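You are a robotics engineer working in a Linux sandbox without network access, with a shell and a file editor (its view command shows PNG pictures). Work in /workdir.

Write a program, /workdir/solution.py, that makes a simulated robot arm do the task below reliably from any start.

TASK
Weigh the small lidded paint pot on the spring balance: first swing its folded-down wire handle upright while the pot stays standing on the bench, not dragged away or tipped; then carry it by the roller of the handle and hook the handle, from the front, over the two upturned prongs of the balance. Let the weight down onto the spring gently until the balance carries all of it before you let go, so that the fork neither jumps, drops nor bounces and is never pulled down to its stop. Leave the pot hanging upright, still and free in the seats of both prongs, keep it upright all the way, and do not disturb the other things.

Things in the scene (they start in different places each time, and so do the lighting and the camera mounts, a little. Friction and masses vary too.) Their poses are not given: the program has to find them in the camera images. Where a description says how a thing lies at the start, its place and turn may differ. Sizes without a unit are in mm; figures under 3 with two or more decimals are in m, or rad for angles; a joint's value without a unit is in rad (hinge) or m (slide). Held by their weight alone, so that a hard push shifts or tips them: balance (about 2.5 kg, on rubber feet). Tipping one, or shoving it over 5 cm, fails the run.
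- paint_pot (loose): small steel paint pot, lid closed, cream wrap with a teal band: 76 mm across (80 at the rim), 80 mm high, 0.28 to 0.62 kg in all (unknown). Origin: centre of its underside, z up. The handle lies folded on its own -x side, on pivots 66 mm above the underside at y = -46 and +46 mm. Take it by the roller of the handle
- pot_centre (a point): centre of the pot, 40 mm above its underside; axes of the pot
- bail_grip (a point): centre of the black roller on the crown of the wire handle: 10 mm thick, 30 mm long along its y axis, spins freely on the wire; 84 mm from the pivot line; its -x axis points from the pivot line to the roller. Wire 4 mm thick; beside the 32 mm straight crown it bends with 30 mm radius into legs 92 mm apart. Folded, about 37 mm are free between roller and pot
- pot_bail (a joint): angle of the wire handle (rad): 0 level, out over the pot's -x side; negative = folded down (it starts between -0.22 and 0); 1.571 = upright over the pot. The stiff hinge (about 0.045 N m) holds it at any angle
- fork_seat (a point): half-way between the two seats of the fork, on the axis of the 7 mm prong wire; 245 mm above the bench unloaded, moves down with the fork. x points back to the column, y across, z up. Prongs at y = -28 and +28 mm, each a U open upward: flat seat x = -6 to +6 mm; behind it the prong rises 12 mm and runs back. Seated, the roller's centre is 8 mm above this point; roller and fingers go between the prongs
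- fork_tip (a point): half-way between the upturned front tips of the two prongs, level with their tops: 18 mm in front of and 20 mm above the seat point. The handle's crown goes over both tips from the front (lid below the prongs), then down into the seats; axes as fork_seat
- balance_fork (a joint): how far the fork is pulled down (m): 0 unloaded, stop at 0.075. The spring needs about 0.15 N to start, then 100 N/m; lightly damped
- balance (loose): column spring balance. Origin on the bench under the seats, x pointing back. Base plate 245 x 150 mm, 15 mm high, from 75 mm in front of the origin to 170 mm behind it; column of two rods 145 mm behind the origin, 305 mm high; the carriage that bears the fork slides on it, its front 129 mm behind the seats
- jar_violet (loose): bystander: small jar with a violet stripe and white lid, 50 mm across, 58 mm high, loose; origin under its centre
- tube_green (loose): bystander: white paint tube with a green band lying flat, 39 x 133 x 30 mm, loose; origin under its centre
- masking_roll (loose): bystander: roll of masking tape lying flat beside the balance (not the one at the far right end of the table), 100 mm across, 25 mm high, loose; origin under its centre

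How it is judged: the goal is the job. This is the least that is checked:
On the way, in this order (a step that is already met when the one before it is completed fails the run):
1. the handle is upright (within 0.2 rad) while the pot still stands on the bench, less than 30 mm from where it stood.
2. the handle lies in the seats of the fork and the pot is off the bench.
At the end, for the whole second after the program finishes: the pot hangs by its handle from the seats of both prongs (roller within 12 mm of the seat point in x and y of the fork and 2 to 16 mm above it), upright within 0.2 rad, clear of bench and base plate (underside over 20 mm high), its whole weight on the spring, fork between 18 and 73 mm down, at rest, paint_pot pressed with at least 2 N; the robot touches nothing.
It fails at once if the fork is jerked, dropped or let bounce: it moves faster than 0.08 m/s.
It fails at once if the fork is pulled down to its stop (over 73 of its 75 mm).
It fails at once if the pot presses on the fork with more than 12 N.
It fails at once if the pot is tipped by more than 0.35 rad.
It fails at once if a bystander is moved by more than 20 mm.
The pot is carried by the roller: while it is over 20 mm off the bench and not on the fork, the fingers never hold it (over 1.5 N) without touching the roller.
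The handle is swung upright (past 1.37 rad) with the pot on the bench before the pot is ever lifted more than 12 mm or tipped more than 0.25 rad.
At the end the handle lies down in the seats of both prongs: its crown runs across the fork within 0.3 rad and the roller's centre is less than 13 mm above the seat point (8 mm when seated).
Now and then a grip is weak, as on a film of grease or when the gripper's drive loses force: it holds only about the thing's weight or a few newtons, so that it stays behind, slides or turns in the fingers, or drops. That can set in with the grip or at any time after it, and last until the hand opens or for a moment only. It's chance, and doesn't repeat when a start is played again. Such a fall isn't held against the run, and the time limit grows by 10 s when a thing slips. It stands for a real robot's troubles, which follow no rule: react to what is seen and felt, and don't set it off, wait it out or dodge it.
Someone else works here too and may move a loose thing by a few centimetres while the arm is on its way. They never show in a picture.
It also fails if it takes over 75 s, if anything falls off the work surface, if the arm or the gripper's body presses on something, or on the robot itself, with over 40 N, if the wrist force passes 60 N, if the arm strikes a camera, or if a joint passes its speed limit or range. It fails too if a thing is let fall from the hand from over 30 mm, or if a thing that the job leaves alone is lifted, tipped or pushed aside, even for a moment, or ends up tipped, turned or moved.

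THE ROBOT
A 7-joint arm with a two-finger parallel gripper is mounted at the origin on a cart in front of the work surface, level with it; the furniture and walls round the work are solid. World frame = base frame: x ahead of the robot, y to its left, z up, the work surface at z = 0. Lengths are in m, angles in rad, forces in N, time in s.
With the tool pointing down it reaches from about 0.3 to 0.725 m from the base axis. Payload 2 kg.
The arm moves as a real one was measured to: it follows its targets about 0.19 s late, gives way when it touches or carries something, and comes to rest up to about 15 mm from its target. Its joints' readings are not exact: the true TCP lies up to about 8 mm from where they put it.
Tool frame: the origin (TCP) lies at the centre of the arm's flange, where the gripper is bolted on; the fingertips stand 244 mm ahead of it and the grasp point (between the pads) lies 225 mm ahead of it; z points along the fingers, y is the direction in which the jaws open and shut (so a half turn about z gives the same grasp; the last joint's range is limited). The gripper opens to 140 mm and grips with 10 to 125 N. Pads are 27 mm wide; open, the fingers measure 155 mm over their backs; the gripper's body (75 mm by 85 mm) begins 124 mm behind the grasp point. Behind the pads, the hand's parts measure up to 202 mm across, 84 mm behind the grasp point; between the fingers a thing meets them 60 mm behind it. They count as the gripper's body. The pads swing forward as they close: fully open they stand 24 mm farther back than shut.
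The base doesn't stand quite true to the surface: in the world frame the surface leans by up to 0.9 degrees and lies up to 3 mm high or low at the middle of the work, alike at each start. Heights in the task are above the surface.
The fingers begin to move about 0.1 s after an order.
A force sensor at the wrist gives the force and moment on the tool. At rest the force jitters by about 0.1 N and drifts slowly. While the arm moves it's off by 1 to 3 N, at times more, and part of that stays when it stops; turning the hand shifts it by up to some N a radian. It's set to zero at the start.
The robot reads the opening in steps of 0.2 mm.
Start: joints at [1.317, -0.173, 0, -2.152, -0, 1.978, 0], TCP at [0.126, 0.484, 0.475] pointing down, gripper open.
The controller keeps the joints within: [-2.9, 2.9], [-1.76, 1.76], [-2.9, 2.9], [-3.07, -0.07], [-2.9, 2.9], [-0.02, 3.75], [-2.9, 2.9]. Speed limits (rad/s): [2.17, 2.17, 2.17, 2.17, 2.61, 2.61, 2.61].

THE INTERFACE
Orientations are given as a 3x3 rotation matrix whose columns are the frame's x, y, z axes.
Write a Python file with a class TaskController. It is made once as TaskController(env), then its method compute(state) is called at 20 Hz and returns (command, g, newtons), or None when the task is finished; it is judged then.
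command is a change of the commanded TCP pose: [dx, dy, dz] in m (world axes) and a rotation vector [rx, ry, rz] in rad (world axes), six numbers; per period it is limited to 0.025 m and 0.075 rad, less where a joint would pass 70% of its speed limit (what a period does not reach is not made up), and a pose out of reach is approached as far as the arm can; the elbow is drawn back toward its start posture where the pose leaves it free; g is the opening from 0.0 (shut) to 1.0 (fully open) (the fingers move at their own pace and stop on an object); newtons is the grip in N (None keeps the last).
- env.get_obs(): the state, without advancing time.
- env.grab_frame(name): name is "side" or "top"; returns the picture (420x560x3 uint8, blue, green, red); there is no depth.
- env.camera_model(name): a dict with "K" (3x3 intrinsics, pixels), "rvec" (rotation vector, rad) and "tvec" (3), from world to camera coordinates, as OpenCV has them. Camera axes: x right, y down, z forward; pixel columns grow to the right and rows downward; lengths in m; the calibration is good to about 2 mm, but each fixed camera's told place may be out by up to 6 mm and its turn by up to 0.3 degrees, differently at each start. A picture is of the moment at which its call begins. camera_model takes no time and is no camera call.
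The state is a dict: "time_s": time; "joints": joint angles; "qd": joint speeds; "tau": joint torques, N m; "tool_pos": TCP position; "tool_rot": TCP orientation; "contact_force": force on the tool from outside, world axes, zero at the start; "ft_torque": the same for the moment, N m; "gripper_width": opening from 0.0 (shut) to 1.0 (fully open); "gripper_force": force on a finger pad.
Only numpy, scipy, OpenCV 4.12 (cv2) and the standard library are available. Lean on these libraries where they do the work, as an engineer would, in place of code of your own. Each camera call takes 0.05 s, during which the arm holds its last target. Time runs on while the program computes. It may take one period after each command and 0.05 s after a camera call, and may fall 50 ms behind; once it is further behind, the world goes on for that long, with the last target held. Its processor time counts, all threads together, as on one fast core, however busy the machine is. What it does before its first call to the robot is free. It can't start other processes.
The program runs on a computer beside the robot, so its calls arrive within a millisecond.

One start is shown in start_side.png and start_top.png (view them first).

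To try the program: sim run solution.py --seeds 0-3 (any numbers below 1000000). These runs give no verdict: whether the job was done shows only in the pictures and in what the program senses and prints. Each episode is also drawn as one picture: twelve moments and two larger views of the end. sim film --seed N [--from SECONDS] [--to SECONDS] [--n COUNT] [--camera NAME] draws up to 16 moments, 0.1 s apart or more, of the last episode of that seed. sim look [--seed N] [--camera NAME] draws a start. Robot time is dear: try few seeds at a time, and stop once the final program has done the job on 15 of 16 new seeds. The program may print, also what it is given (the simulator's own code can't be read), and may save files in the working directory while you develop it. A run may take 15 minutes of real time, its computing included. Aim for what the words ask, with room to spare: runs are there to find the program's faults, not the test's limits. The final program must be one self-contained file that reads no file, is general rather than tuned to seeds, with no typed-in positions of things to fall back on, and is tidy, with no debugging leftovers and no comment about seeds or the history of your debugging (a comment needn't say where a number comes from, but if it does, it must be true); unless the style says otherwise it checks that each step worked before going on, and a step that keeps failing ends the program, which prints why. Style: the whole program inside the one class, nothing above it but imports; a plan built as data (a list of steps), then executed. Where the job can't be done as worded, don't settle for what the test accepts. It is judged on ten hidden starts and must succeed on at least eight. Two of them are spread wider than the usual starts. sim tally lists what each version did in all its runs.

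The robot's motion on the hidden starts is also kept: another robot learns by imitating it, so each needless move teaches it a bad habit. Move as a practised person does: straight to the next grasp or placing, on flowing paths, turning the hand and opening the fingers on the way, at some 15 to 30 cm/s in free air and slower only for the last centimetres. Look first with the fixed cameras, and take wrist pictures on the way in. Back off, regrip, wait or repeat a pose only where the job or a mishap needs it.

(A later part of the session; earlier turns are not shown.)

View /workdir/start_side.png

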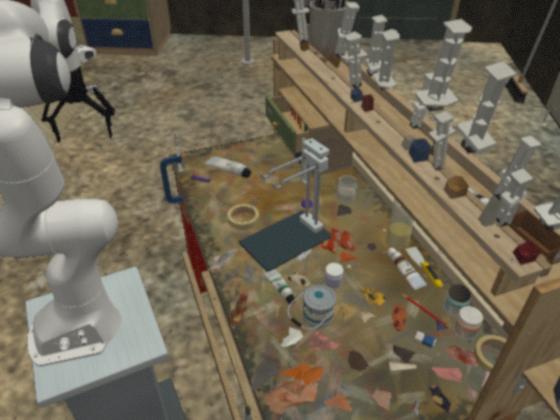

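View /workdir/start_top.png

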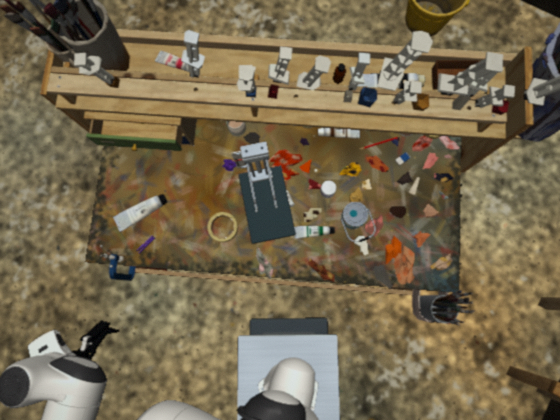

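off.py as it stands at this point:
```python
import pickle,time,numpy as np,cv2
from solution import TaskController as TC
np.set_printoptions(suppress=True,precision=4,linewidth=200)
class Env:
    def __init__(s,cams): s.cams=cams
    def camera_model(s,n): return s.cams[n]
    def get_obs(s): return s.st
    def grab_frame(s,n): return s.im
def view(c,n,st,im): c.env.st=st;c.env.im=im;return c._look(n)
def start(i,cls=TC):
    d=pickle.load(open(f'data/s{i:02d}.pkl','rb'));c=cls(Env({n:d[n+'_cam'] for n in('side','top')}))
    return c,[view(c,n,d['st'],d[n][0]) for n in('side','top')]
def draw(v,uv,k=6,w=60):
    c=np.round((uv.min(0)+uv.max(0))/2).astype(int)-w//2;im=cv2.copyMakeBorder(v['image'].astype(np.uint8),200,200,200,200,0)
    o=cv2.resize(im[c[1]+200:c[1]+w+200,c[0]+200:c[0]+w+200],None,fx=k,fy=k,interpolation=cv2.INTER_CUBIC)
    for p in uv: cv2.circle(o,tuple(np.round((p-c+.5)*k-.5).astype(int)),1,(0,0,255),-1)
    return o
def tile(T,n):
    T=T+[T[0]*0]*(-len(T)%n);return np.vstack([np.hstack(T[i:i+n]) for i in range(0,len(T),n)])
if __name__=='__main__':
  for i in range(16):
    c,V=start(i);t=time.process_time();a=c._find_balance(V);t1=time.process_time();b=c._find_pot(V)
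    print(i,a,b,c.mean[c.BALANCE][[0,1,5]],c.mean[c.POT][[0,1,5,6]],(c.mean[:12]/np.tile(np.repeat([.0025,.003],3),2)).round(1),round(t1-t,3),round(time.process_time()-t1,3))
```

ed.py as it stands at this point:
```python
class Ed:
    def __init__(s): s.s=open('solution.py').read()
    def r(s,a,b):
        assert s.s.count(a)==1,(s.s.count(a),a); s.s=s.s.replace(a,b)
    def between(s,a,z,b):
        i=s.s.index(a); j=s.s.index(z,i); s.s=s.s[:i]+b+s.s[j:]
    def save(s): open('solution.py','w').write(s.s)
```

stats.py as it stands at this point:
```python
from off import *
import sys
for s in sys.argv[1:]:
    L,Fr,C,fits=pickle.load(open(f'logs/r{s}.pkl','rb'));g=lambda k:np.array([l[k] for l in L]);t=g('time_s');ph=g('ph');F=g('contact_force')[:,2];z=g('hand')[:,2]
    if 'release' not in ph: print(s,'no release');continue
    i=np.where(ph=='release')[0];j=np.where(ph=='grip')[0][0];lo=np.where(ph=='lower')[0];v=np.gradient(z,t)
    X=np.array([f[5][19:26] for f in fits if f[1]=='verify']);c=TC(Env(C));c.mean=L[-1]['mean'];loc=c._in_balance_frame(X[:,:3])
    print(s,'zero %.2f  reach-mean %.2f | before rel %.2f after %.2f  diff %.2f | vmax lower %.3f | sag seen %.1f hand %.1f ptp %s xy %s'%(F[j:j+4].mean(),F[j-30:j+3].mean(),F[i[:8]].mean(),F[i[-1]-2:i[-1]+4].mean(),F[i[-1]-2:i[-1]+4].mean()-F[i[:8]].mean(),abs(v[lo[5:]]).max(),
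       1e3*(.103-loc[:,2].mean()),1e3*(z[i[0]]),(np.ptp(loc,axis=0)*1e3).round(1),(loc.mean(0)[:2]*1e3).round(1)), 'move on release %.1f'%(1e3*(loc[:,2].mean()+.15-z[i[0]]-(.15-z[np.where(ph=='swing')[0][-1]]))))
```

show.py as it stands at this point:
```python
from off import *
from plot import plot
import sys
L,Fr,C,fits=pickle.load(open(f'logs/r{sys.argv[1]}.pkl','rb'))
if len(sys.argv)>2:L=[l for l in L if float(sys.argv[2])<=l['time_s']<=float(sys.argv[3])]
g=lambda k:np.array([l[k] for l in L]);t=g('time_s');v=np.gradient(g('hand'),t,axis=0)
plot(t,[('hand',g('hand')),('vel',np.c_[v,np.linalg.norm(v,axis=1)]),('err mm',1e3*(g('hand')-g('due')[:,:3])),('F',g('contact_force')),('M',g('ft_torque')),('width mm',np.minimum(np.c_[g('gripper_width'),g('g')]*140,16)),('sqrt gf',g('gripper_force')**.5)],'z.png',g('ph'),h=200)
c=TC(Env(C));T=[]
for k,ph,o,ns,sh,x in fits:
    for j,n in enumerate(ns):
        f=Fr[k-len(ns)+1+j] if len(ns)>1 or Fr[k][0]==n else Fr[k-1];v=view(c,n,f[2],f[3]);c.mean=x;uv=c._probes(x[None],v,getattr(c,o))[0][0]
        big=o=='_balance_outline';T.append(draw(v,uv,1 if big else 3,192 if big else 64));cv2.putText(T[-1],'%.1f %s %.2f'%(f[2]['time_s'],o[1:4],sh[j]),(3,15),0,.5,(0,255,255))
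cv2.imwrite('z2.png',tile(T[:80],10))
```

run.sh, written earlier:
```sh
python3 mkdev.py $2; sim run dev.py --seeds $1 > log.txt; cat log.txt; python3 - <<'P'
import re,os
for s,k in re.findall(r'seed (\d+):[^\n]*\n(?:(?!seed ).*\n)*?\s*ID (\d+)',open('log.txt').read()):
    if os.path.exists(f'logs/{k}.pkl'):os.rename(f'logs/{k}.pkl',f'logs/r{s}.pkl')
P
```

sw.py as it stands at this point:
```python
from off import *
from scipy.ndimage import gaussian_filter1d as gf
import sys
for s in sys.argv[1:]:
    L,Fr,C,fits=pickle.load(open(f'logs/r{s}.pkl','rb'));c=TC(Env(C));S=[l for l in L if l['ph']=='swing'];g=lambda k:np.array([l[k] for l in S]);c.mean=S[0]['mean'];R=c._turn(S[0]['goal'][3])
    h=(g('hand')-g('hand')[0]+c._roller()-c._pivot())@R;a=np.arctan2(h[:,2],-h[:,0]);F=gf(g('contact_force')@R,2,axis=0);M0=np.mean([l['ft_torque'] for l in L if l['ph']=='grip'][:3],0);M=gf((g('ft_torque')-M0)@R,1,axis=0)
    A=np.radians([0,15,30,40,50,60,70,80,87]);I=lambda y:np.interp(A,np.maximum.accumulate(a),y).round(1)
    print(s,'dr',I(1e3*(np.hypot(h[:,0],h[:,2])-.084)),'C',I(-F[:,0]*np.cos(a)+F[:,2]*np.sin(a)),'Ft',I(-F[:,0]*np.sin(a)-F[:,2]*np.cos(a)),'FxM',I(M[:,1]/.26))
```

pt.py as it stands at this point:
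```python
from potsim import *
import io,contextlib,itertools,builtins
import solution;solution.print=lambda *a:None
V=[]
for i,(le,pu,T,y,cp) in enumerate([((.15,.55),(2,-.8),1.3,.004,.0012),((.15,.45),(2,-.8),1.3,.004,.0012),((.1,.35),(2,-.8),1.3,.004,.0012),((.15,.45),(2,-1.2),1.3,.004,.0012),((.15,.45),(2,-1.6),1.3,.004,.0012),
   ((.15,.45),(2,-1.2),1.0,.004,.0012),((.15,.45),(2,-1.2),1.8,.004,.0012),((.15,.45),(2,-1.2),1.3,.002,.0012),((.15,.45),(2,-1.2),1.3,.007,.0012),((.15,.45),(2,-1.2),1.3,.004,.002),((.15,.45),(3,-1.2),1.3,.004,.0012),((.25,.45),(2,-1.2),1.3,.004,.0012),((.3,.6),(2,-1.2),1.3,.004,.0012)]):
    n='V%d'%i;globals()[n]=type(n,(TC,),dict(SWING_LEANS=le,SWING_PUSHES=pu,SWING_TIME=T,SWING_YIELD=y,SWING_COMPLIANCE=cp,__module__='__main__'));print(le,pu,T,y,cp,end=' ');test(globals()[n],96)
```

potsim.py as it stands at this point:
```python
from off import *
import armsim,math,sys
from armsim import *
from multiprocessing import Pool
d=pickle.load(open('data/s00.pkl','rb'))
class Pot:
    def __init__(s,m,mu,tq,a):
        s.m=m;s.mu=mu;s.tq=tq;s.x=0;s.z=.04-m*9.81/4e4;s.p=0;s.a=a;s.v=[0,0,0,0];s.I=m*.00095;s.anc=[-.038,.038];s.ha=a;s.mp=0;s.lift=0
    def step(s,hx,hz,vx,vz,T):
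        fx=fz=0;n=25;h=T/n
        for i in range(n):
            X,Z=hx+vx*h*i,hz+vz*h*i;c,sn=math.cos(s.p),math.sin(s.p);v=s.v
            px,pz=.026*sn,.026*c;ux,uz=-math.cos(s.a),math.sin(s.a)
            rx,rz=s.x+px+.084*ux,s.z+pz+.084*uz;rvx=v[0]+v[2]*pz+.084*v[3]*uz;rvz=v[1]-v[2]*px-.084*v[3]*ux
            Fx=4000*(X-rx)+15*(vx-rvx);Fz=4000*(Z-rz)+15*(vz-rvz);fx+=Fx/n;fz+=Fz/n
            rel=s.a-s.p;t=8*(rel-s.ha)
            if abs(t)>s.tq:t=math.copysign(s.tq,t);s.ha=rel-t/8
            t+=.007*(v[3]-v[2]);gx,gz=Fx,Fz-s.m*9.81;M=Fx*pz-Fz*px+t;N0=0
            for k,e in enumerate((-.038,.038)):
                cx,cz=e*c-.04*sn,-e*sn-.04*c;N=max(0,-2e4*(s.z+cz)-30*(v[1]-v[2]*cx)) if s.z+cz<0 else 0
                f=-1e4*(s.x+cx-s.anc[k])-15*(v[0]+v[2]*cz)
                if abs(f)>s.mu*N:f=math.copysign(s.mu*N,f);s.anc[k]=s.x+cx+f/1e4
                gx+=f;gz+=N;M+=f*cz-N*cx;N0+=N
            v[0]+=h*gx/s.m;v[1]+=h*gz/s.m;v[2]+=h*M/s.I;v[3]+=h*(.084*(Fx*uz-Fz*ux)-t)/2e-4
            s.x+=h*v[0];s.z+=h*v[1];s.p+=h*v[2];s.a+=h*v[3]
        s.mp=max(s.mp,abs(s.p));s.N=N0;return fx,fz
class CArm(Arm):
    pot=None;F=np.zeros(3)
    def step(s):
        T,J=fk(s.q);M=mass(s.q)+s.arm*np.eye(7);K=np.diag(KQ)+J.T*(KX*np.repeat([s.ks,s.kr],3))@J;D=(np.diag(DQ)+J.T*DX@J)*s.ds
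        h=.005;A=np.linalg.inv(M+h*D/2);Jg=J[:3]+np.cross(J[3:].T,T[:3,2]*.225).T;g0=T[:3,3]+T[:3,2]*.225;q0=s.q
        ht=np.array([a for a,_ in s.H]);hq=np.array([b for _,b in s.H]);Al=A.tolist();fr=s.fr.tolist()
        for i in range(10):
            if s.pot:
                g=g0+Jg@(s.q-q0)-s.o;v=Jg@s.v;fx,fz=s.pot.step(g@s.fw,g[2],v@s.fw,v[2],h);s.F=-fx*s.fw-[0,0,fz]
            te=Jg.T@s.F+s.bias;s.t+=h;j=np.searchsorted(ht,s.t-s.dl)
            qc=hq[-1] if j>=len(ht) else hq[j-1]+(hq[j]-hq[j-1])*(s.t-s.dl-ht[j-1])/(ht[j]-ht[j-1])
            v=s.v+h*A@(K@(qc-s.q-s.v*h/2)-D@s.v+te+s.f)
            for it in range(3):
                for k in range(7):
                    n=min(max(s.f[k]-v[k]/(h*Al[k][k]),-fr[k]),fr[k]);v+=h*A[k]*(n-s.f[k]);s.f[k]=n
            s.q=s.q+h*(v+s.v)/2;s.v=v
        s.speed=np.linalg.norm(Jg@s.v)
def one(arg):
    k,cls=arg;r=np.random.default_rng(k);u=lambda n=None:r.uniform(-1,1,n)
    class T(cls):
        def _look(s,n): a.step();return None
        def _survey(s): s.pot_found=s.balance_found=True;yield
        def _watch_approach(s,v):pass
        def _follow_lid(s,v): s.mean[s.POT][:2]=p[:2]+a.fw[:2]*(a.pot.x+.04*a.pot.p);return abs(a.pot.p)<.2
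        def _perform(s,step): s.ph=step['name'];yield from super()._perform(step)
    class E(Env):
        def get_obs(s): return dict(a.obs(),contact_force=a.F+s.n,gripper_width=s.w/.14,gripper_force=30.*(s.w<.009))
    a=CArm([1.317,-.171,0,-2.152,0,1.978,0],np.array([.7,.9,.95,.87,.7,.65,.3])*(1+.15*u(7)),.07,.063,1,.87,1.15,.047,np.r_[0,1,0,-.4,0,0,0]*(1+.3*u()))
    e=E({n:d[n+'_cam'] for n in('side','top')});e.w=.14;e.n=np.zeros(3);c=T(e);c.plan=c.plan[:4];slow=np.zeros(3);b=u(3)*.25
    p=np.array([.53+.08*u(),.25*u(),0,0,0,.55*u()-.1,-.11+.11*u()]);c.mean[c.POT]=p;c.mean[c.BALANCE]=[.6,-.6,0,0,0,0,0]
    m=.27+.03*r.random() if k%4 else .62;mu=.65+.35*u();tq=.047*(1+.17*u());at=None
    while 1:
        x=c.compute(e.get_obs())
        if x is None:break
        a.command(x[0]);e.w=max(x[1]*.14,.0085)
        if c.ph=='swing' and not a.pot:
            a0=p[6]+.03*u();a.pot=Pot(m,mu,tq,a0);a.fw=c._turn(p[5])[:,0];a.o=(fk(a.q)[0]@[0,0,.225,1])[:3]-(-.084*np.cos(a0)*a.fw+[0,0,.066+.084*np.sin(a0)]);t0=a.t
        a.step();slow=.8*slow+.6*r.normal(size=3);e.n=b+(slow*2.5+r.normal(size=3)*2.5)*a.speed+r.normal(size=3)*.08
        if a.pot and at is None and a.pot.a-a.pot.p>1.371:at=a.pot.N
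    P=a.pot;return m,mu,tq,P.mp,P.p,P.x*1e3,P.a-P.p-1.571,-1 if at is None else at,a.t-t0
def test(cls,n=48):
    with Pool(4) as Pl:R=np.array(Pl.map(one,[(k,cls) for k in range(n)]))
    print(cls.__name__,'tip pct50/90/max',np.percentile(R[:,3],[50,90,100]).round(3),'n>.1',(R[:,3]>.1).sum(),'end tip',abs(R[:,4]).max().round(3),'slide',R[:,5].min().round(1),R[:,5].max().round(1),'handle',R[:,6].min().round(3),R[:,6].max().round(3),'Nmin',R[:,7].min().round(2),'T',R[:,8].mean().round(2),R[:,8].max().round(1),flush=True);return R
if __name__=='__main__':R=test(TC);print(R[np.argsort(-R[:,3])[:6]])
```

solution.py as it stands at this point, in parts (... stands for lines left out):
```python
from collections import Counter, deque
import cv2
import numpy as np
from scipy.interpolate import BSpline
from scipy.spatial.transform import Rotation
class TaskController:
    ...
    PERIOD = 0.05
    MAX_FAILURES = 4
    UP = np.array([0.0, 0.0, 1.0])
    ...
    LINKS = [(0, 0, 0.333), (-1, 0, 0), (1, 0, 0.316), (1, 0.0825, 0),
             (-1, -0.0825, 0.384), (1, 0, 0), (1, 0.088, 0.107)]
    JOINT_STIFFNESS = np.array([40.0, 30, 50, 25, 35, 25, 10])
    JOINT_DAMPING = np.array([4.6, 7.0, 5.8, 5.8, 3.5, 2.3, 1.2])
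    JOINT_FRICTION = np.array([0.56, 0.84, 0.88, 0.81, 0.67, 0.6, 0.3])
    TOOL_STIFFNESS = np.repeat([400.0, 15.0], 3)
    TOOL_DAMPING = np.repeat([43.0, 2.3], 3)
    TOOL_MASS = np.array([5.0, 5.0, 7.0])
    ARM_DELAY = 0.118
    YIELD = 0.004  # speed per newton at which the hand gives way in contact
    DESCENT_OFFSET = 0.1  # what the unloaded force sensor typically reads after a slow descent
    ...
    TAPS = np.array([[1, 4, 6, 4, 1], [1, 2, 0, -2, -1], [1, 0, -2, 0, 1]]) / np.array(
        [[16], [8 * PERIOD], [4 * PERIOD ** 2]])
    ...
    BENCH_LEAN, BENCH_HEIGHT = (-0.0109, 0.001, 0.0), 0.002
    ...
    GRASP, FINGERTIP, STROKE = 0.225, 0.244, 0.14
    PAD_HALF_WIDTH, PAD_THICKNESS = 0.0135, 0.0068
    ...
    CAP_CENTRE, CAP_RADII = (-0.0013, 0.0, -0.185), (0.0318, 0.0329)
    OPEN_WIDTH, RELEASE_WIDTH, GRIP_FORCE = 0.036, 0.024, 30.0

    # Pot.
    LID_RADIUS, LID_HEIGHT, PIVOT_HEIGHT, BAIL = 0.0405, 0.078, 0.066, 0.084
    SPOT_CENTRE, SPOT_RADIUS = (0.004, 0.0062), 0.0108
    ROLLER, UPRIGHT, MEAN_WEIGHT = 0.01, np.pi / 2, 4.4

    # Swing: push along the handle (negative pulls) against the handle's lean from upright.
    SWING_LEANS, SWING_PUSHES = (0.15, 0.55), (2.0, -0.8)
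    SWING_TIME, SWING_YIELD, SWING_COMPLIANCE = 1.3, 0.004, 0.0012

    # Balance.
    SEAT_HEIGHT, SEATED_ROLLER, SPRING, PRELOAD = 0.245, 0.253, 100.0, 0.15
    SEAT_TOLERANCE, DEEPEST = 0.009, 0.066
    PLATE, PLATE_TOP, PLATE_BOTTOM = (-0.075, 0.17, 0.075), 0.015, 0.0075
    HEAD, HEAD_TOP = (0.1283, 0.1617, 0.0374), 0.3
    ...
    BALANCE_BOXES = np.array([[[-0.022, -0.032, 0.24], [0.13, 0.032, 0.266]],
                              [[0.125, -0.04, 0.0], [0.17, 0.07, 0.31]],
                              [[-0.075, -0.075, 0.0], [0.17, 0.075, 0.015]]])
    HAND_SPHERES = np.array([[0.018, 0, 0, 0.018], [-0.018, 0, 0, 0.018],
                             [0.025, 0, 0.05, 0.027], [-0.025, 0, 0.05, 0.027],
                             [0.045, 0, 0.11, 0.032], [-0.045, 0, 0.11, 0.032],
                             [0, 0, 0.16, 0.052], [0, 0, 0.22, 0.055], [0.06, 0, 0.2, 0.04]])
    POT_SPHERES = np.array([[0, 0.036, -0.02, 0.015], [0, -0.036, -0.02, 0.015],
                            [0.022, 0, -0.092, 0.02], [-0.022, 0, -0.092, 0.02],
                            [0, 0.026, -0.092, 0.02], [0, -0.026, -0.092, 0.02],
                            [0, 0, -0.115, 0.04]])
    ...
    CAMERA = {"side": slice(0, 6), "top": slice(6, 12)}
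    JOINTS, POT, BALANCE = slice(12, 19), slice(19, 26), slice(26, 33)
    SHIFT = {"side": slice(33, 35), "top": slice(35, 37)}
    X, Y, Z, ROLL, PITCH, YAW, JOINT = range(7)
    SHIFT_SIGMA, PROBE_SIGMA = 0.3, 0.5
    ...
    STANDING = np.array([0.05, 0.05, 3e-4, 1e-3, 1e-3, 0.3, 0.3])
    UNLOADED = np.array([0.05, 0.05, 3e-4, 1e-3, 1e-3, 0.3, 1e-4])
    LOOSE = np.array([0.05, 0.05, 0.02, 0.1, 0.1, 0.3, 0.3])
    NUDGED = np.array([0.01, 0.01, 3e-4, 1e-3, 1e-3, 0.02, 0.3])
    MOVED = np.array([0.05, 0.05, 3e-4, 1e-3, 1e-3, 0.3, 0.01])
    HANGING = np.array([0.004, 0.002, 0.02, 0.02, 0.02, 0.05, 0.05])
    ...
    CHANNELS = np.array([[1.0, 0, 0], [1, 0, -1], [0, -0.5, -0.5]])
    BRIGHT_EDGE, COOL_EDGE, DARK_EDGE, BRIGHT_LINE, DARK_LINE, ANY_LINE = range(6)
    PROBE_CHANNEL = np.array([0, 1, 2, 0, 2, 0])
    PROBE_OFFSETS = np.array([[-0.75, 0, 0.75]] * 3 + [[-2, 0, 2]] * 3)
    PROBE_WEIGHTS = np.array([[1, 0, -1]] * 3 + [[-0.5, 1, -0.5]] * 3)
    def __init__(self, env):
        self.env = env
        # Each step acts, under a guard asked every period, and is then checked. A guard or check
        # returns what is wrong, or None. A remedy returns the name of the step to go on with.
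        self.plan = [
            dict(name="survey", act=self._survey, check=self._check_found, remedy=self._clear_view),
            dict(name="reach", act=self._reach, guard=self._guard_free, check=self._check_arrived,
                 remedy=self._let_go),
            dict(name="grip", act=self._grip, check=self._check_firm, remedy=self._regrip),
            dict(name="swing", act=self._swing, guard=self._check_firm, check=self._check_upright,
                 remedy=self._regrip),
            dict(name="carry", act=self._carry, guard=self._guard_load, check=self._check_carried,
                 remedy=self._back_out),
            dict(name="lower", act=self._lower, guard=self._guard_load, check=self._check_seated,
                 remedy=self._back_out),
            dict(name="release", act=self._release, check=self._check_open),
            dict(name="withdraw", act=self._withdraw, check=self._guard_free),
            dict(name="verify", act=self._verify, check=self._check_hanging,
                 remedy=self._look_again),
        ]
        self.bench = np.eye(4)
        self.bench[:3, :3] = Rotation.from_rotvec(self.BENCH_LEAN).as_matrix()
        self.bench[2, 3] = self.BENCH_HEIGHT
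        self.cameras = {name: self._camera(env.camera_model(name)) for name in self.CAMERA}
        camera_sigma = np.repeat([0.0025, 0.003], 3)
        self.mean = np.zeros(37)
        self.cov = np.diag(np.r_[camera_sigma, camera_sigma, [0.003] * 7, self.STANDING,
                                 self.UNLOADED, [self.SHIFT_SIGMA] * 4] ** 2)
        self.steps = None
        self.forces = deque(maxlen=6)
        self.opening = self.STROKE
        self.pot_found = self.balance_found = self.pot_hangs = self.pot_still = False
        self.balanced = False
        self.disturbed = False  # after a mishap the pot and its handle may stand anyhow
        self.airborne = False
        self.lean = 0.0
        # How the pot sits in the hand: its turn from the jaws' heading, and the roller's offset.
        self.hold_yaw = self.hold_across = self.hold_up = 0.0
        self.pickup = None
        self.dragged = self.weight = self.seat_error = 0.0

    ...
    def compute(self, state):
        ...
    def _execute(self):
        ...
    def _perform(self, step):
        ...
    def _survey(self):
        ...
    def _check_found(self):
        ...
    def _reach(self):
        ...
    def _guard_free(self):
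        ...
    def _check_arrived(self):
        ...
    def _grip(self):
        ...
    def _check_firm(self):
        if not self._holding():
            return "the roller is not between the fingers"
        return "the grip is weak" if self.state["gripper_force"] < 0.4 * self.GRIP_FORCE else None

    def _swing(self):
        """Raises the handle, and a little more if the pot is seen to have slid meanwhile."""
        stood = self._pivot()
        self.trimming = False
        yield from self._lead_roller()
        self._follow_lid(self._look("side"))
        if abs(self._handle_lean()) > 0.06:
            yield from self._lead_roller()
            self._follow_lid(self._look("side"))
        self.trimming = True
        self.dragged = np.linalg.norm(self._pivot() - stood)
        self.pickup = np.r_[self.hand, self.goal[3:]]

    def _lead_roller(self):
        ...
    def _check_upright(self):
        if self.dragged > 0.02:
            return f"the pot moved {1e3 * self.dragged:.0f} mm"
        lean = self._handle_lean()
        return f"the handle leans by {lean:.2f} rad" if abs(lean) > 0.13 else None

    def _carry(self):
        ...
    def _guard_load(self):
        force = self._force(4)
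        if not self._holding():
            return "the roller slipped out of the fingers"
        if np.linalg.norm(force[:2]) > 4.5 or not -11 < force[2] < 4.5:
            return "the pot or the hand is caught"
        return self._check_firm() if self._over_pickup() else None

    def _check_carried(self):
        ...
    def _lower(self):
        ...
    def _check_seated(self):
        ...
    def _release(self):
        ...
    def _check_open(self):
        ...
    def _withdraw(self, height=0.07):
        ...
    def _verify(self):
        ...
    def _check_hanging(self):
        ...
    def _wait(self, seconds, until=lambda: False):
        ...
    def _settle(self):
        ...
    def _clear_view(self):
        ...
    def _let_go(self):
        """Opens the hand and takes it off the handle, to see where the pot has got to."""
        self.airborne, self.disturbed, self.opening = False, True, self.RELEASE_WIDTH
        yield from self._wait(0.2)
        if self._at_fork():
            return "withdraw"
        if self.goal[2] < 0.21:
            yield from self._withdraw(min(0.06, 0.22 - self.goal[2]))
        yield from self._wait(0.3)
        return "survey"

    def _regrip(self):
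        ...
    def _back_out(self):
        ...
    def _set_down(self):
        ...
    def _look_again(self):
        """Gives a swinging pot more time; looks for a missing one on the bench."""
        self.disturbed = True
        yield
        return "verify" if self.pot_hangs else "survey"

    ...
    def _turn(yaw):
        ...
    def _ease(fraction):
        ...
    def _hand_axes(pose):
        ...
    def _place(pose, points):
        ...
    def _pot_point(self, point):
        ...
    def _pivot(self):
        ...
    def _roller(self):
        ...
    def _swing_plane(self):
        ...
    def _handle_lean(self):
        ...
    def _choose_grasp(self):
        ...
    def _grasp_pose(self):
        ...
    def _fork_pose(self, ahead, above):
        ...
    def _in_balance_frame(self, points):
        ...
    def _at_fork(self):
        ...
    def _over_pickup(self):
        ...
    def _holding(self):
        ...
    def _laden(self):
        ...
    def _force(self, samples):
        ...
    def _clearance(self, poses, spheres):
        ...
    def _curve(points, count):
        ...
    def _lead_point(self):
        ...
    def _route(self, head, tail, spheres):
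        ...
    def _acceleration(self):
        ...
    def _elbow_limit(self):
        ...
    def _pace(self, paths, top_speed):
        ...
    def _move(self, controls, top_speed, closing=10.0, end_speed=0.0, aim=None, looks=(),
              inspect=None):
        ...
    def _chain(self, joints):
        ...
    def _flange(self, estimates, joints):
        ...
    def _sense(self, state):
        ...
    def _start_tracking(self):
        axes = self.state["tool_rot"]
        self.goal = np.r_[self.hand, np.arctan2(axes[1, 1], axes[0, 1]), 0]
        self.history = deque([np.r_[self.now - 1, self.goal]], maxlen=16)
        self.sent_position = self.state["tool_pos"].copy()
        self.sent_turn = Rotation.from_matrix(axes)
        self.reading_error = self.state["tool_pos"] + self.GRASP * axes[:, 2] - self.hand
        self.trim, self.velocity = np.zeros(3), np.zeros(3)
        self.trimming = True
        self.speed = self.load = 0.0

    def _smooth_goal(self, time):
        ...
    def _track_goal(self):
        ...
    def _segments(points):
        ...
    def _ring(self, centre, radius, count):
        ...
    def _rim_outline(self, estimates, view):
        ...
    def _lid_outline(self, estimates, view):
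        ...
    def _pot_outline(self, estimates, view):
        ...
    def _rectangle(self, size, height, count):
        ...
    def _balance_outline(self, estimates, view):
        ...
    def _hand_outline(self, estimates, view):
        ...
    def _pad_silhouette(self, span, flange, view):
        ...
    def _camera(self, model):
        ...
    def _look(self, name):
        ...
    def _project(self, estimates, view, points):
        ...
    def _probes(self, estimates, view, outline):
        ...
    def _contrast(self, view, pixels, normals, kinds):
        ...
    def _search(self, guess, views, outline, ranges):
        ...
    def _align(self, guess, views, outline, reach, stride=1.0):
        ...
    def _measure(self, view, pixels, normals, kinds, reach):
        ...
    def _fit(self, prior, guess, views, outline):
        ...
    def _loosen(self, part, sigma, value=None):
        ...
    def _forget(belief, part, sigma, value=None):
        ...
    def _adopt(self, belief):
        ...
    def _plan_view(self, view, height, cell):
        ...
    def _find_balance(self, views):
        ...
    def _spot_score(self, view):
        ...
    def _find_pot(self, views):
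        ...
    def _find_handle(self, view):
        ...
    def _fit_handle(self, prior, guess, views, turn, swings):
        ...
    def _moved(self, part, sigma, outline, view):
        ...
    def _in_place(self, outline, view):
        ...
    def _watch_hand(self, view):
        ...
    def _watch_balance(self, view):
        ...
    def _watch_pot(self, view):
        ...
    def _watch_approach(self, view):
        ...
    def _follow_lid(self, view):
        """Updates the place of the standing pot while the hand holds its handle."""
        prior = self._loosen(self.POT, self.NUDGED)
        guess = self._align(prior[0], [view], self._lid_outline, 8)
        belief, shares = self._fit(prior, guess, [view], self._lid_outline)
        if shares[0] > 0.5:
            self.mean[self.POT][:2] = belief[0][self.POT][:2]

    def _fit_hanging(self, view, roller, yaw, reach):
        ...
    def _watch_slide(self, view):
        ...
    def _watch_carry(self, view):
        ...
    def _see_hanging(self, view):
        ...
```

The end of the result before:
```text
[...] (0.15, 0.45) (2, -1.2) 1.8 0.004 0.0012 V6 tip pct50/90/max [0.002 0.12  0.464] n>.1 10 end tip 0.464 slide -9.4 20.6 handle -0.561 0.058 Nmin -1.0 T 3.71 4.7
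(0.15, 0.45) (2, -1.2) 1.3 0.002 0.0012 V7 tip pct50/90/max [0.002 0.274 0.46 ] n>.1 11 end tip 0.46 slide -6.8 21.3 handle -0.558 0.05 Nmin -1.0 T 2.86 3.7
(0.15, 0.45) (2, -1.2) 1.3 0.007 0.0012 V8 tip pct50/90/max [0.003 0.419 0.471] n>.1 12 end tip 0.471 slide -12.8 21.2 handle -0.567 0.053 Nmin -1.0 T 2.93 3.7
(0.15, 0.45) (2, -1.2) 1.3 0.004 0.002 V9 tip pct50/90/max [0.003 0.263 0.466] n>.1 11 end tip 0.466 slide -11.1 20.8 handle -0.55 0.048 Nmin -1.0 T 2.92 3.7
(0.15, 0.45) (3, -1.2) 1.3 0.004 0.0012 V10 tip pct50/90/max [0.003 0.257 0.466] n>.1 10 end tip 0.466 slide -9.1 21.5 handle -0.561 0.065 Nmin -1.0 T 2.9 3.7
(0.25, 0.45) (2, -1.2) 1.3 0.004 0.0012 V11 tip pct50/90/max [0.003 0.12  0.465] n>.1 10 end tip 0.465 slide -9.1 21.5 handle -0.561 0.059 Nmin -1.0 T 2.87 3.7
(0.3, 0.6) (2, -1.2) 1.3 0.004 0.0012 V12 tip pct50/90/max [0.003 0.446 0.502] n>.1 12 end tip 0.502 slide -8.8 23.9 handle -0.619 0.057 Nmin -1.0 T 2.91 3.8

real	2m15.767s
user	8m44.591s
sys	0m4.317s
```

```bash
cd /workdir; python3 - <<'E'
from off import *
X=[];Y=[]
for s in (0,1,14,100,102,103,104,105,106,107):
    L,Fr,C,fits=pickle.load(open(f'logs/r{s}.pkl','rb'));c=TC(Env(C));S=[l for l in L if l['ph']=='swing'];g=lambda k:np.array([l[k] for l in S]);c.mean=S[0]['mean'];R=c._turn(S[0]['goal'][3])
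    h=(g('hand')-g('hand')[0]+c._roller()-c._pivot())@R;a=np.arctan2(h[:,2],-h[:,0]);w=np.gradient(a,g('time_s'));F=g('contact_force')@R;M=(g('ft_torque')-np.mean([l['ft_torque'] for l in L if l['ph']=='grip'][:3],0))@R
    X+=list(F[:,0]);Y+=list(M[:,1]);Ft=M[:,1]/.332*np.sin(a)-F[:,2]*np.cos(a)
    print(s,'hinge torque at 55-70deg %.3f (w %.1f)  75-88deg %.3f (w %.1f)'%tuple(v for m in((a>.96)&(a<1.22),(a>1.3)&(a<1.54)) for v in(.084*Ft[m].mean(),w[m].mean())))
print('lever',1/np.polyfit(Y,X,1)[0])
E
sed -i 's/t+=.007\*/t+=.004*/; s/tq=.047\*(1+.17\*u())/tq=.049*(1+.1*u())/; s/m=.27+.03\*r.random() if k%4 else .62/m=.275 if k%8 else .62/' potsim.py
python3 - <<'E'
s=open('pt.py').read();i=s.index('enumerate([');j=s.index(']):')
s=s[:i]+"enumerate([((.15,.55),(2,-.8),1.3,.004,.0012),((.25,.55),(2,-.8),1.3,.004,.0012),((.25,.5),(2.5,-1.),1.3,.004,.0012),((.3,.5),(2.5,-1.),1.3,.003,.0015),((.3,.5),(2.5,-1.),1.0,.003,.0015),((.3,.5),(2.5,-1.),1.7,.003,.0015),((.35,.55),(2.5,-1.),1.3,.003,.0015),((.25,.42),(2.5,-1.),1.3,.003,.0015),((.3,.5),(2.5,-1.4),1.3,.003,.0015),((.4,1.),(1.5,0),1.,.004,0)"+s[j:]
open('pt.py','w').write(s)
E
OMP_NUM_THREADS=1 python3 pt.py
```

```text
0 hinge torque at 55-70deg 0.073 (w 1.1)  75-88deg 0.048 (w 0.7)
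1 hinge torque at 55-70deg 0.056 (w 1.1)  75-88deg 0.044 (w 0.7)
14 hinge torque at 55-70deg 0.059 (w 1.1)  75-88deg 0.042 (w 0.7)
100 hinge torque at 55-70deg 0.062 (w 1.2)  75-88deg 0.048 (w 0.7)
102 hinge torque at 55-70deg 0.055 (w 1.1)  75-88deg 0.048 (w 0.7)
103 hinge torque at 55-70deg 0.071 (w 1.1)  75-88deg 0.045 (w 0.7)
104 hinge torque at 55-70deg 0.053 (w 1.1)  75-88deg 0.052 (w 0.7)
105 hinge torque at 55-70deg 0.057 (w 1.1)  75-88deg 0.049 (w 0.7)
106 hinge torque at 55-70deg 0.057 (w 1.1)  75-88deg 0.049 (w 0.7)
107 hinge torque at 55-70deg 0.048 (w 1.2)  75-88deg 0.047 (w 0.7)
lever -0.3263937983151801
(0.15, 0.55) (2, -0.8) 1.3 0.004 0.0012 V0 tip pct50/90/max [0.002 0.445 0.478] n>.1 17 end tip 0.478 slide -5.3 30.6 handle -0.587 0.036 Nmin -1.0 T 2.92 3.8
(0.25, 0.55) (2, -0.8) 1.3 0.004 0.0012 V1 tip pct50/90/max [0.003 0.449 0.48 ] n>.1 17 end tip 0.48 slide -5.2 38.0 handle -0.591 0.047 Nmin -1.0 T 2.91 3.8
(0.25, 0.5) (2.5, -1.0) 1.3 0.004 0.0012 V2 tip pct50/90/max [0.003 0.072 0.455] n>.1 9 end tip 0.455 slide -7.3 21.5 handle -0.554 0.054 Nmin -1.0 T 2.86 3.7
(0.3, 0.5) (2.5, -1.0) 1.3 0.003 0.0015 V3 tip pct50/90/max [0.004 0.038 0.456] n>.1 4 end tip 0.456 slide -6.9 22.4 handle -0.558 0.055 Nmin -1.0 T 2.85 3.7
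(0.3, 0.5) (2.5, -1.0) 1.0 0.003 0.0015 V4 tip pct50/90/max [0.004 0.036 0.457] n>.1 4 end tip 0.457 slide -7.5 29.6 handle -0.563 0.051 Nmin -1.0 T 2.36 3.1
(0.3, 0.5) (2.5, -1.0) 1.7 0.003 0.0015 V5 tip pct50/90/max [0.003 0.034 0.46 ] n>.1 5 end tip 0.46 slide -7.0 21.8 handle -0.563 0.051 Nmin -1.0 T 3.51 4.6
(0.35, 0.55) (2.5, -1.0) 1.3 0.003 0.0015 V6 tip pct50/90/max [0.004 0.451 0.483] n>.1 19 end tip 0.483 slide -6.9 32.9 handle -0.591 0.055 Nmin -1.0 T 2.98 3.8
(0.25, 0.42) (2.5, -1.0) 1.3 0.003 0.0015 V7 tip pct50/90/max [0.004 0.054 0.44 ] n>.1 7 end tip 0.44 slide -7.0 20.7 handle -0.535 0.054 Nmin -1.0 T 2.83 3.7
(0.3, 0.5) (2.5, -1.4) 1.3 0.003 0.0015 V8 tip pct50/90/max [0.004 0.03  0.441] n>.1 2 end tip 0.441 slide -11.5 20.3 handle -0.53 0.054 Nmin -1.0 T 2.96 3.7
(0.4, 1.0) (1.5, 0) 1.0 0.004 0 V9 tip pct50/90/max [0.262 0.652 0.746] n>.1 48 end tip 0.746 slide -0.4 37.2 handle -0.942 0.012 Nmin -1.0 T 2.7 3.3
```

```bash
cd /workdir; python3 - <<'E'
from ed import Ed
e=Ed()
e.r("(0.15, 0.55), (2.0, -0.8)","(0.0, 0.15, 0.3, 0.5), (1.5, 2.5, 2.5, -1.2)")
e.r("SWING_TIME, SWING_YIELD, SWING_COMPLIANCE = 1.3, 0.004, 0.0012","SWING_TIME, SWING_YIELD, SWING_COMPLIANCE = 1.15, 0.003, 0.0015  # s/rad, m/s per N, m/N")
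e.r("not -11 < force[2] < 4.5","not -11 < force[2] < 5.5")
e.between("        stood = self._pivot()\n","        self.trimming = True\n        self.dragged",'''        stood, held = self._pivot(), self.hold_up
        self.trimming = False
        for _ in range(2):
            yield from self._lead_roller()
            # A lid not seen level counts as tipped if the hand has also ended up too high.
            self.tipped = not self._follow_lid(self._look("side")) and self.hold_up < held - 0.003
            if self.tipped or abs(self._handle_lean()) < 0.07:
                break
''')
e.r('''        if self.dragged > 0.02:''','''        if self.tipped:
            return "the pot is tipped"
        if self.dragged > 0.02:''')
e.r('''        if not self._holding():
            return (yield from self._let_go())''','''        if self.tipped or not self._holding():
            return (yield from self._let_go())''')
e.r("        self.balanced = False\n","        self.tipped = self.balanced = False\n")
e.r("        self.airborne, self.disturbed, self.opening = False, True, self.RELEASE_WIDTH\n","        self.airborne = self.tipped = self.balanced = False\n        self.disturbed, self.opening = True, self.RELEASE_WIDTH\n")
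e.r('''        """Gives a swinging pot more time; looks for a missing one on the bench."""
        self.disturbed = True
        yield
        return "verify" if self.pot_hangs else "survey"''','''        """Goes on watching a pot that is on the fork; looks for a lost one on the bench."""
        yield
        return "verify" if self.pot_hangs or self.balanced else "survey"''')
e.r('"""Updates the place of the standing pot while the hand holds its handle."""','"""Updates the place of the pot while the hand is at its handle; tells if it stands."""')
e.r('''            self.mean[self.POT][:2] = belief[0][self.POT][:2]
''','''            self.mean[self.POT][:2] = belief[0][self.POT][:2]
        return shares[0] > 0.5
''')
e.save()
s=open('pt.py').read();open('pt.py','w').write(s[:s.index('V=[]')]+'test(TC,96)\n')
E
OMP_NUM_THREADS=1 python3 pt.py; sh run.sh 101 | grep -v -e ID -e printed; python3 sw.py 101; python3 stats.py 101; python3 show.py 101; sim film --seed 101 --from 4.5 --to 7.5 --n 16
```

View /workdir/z2.png

View /workdir/z.png

```text
TaskController tip pct50/90/max [0.004 0.029 0.294] n>.1 2 end tip 0.294 slide -9.2 18.7 handle -0.538 0.062 Nmin -1.0 T 2.57 3.2
seed 101: ran (16.1 s, 0.05 s of it while the program computed)
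  peaks (forces smoothed over 0.04 s; joint_speed as a share of its limit): {'wrist_N': 6.48, 'joint_speed': 0.28}
     0.2 survey (array([ 0.4861, -0.14  , -0.    , -0.    , -0.    , -0.1784, -0.1658]), array([ 0.5137,  0.1582, -0.0688]))
     4.0 reach 
     4.4 grip [ 0.0006  0.0009  0.     -0.    ]
     6.9 swing ('drag 0.0022', 'up -0.0006 lean 0.036')
     10.2 carry W 2.98 hold -0.0006
     12.3 lower ('W 2.83 seat 0.0017', array([-0.0003, -0.0013,  0.2298]), array([ 0.0252, -0.3365, -0.1324]))
     13.7 release 
     14.3 withdraw 
     14.8 verify [-0.3924 -0.1404  0.5555]
    14.8 s: the pot hangs on the balance
seed 101 drawn, picture: /workdir/pics/film_49_101.png
1 run
101 dr [0.4 1.  1.6 2.2 2.2 1.9 1.7 1.5 1.4] C [-0.8 -1.  -1.4 -1.3 -0.3  3.1  4.6  3.5  2.1] Ft [1.1 1.  1.1 0.9 0.8 0.8 0.8 0.4 0.5] FxM [-1.1 -0.7 -0.8 -0.7 -0.2  2.3  3.   1.4  0.8]
101 zero -0.35  reach-mean 0.03 | before rel -0.10 after 0.17  diff 0.28 | vmax lower 0.037 | sag seen 29.2 hand 229.8 ptp [0.3 0.1 0.5] xy [-0.3 -0. ] move on release -5.4
picture: /workdir/pics/part_2_101.png
```

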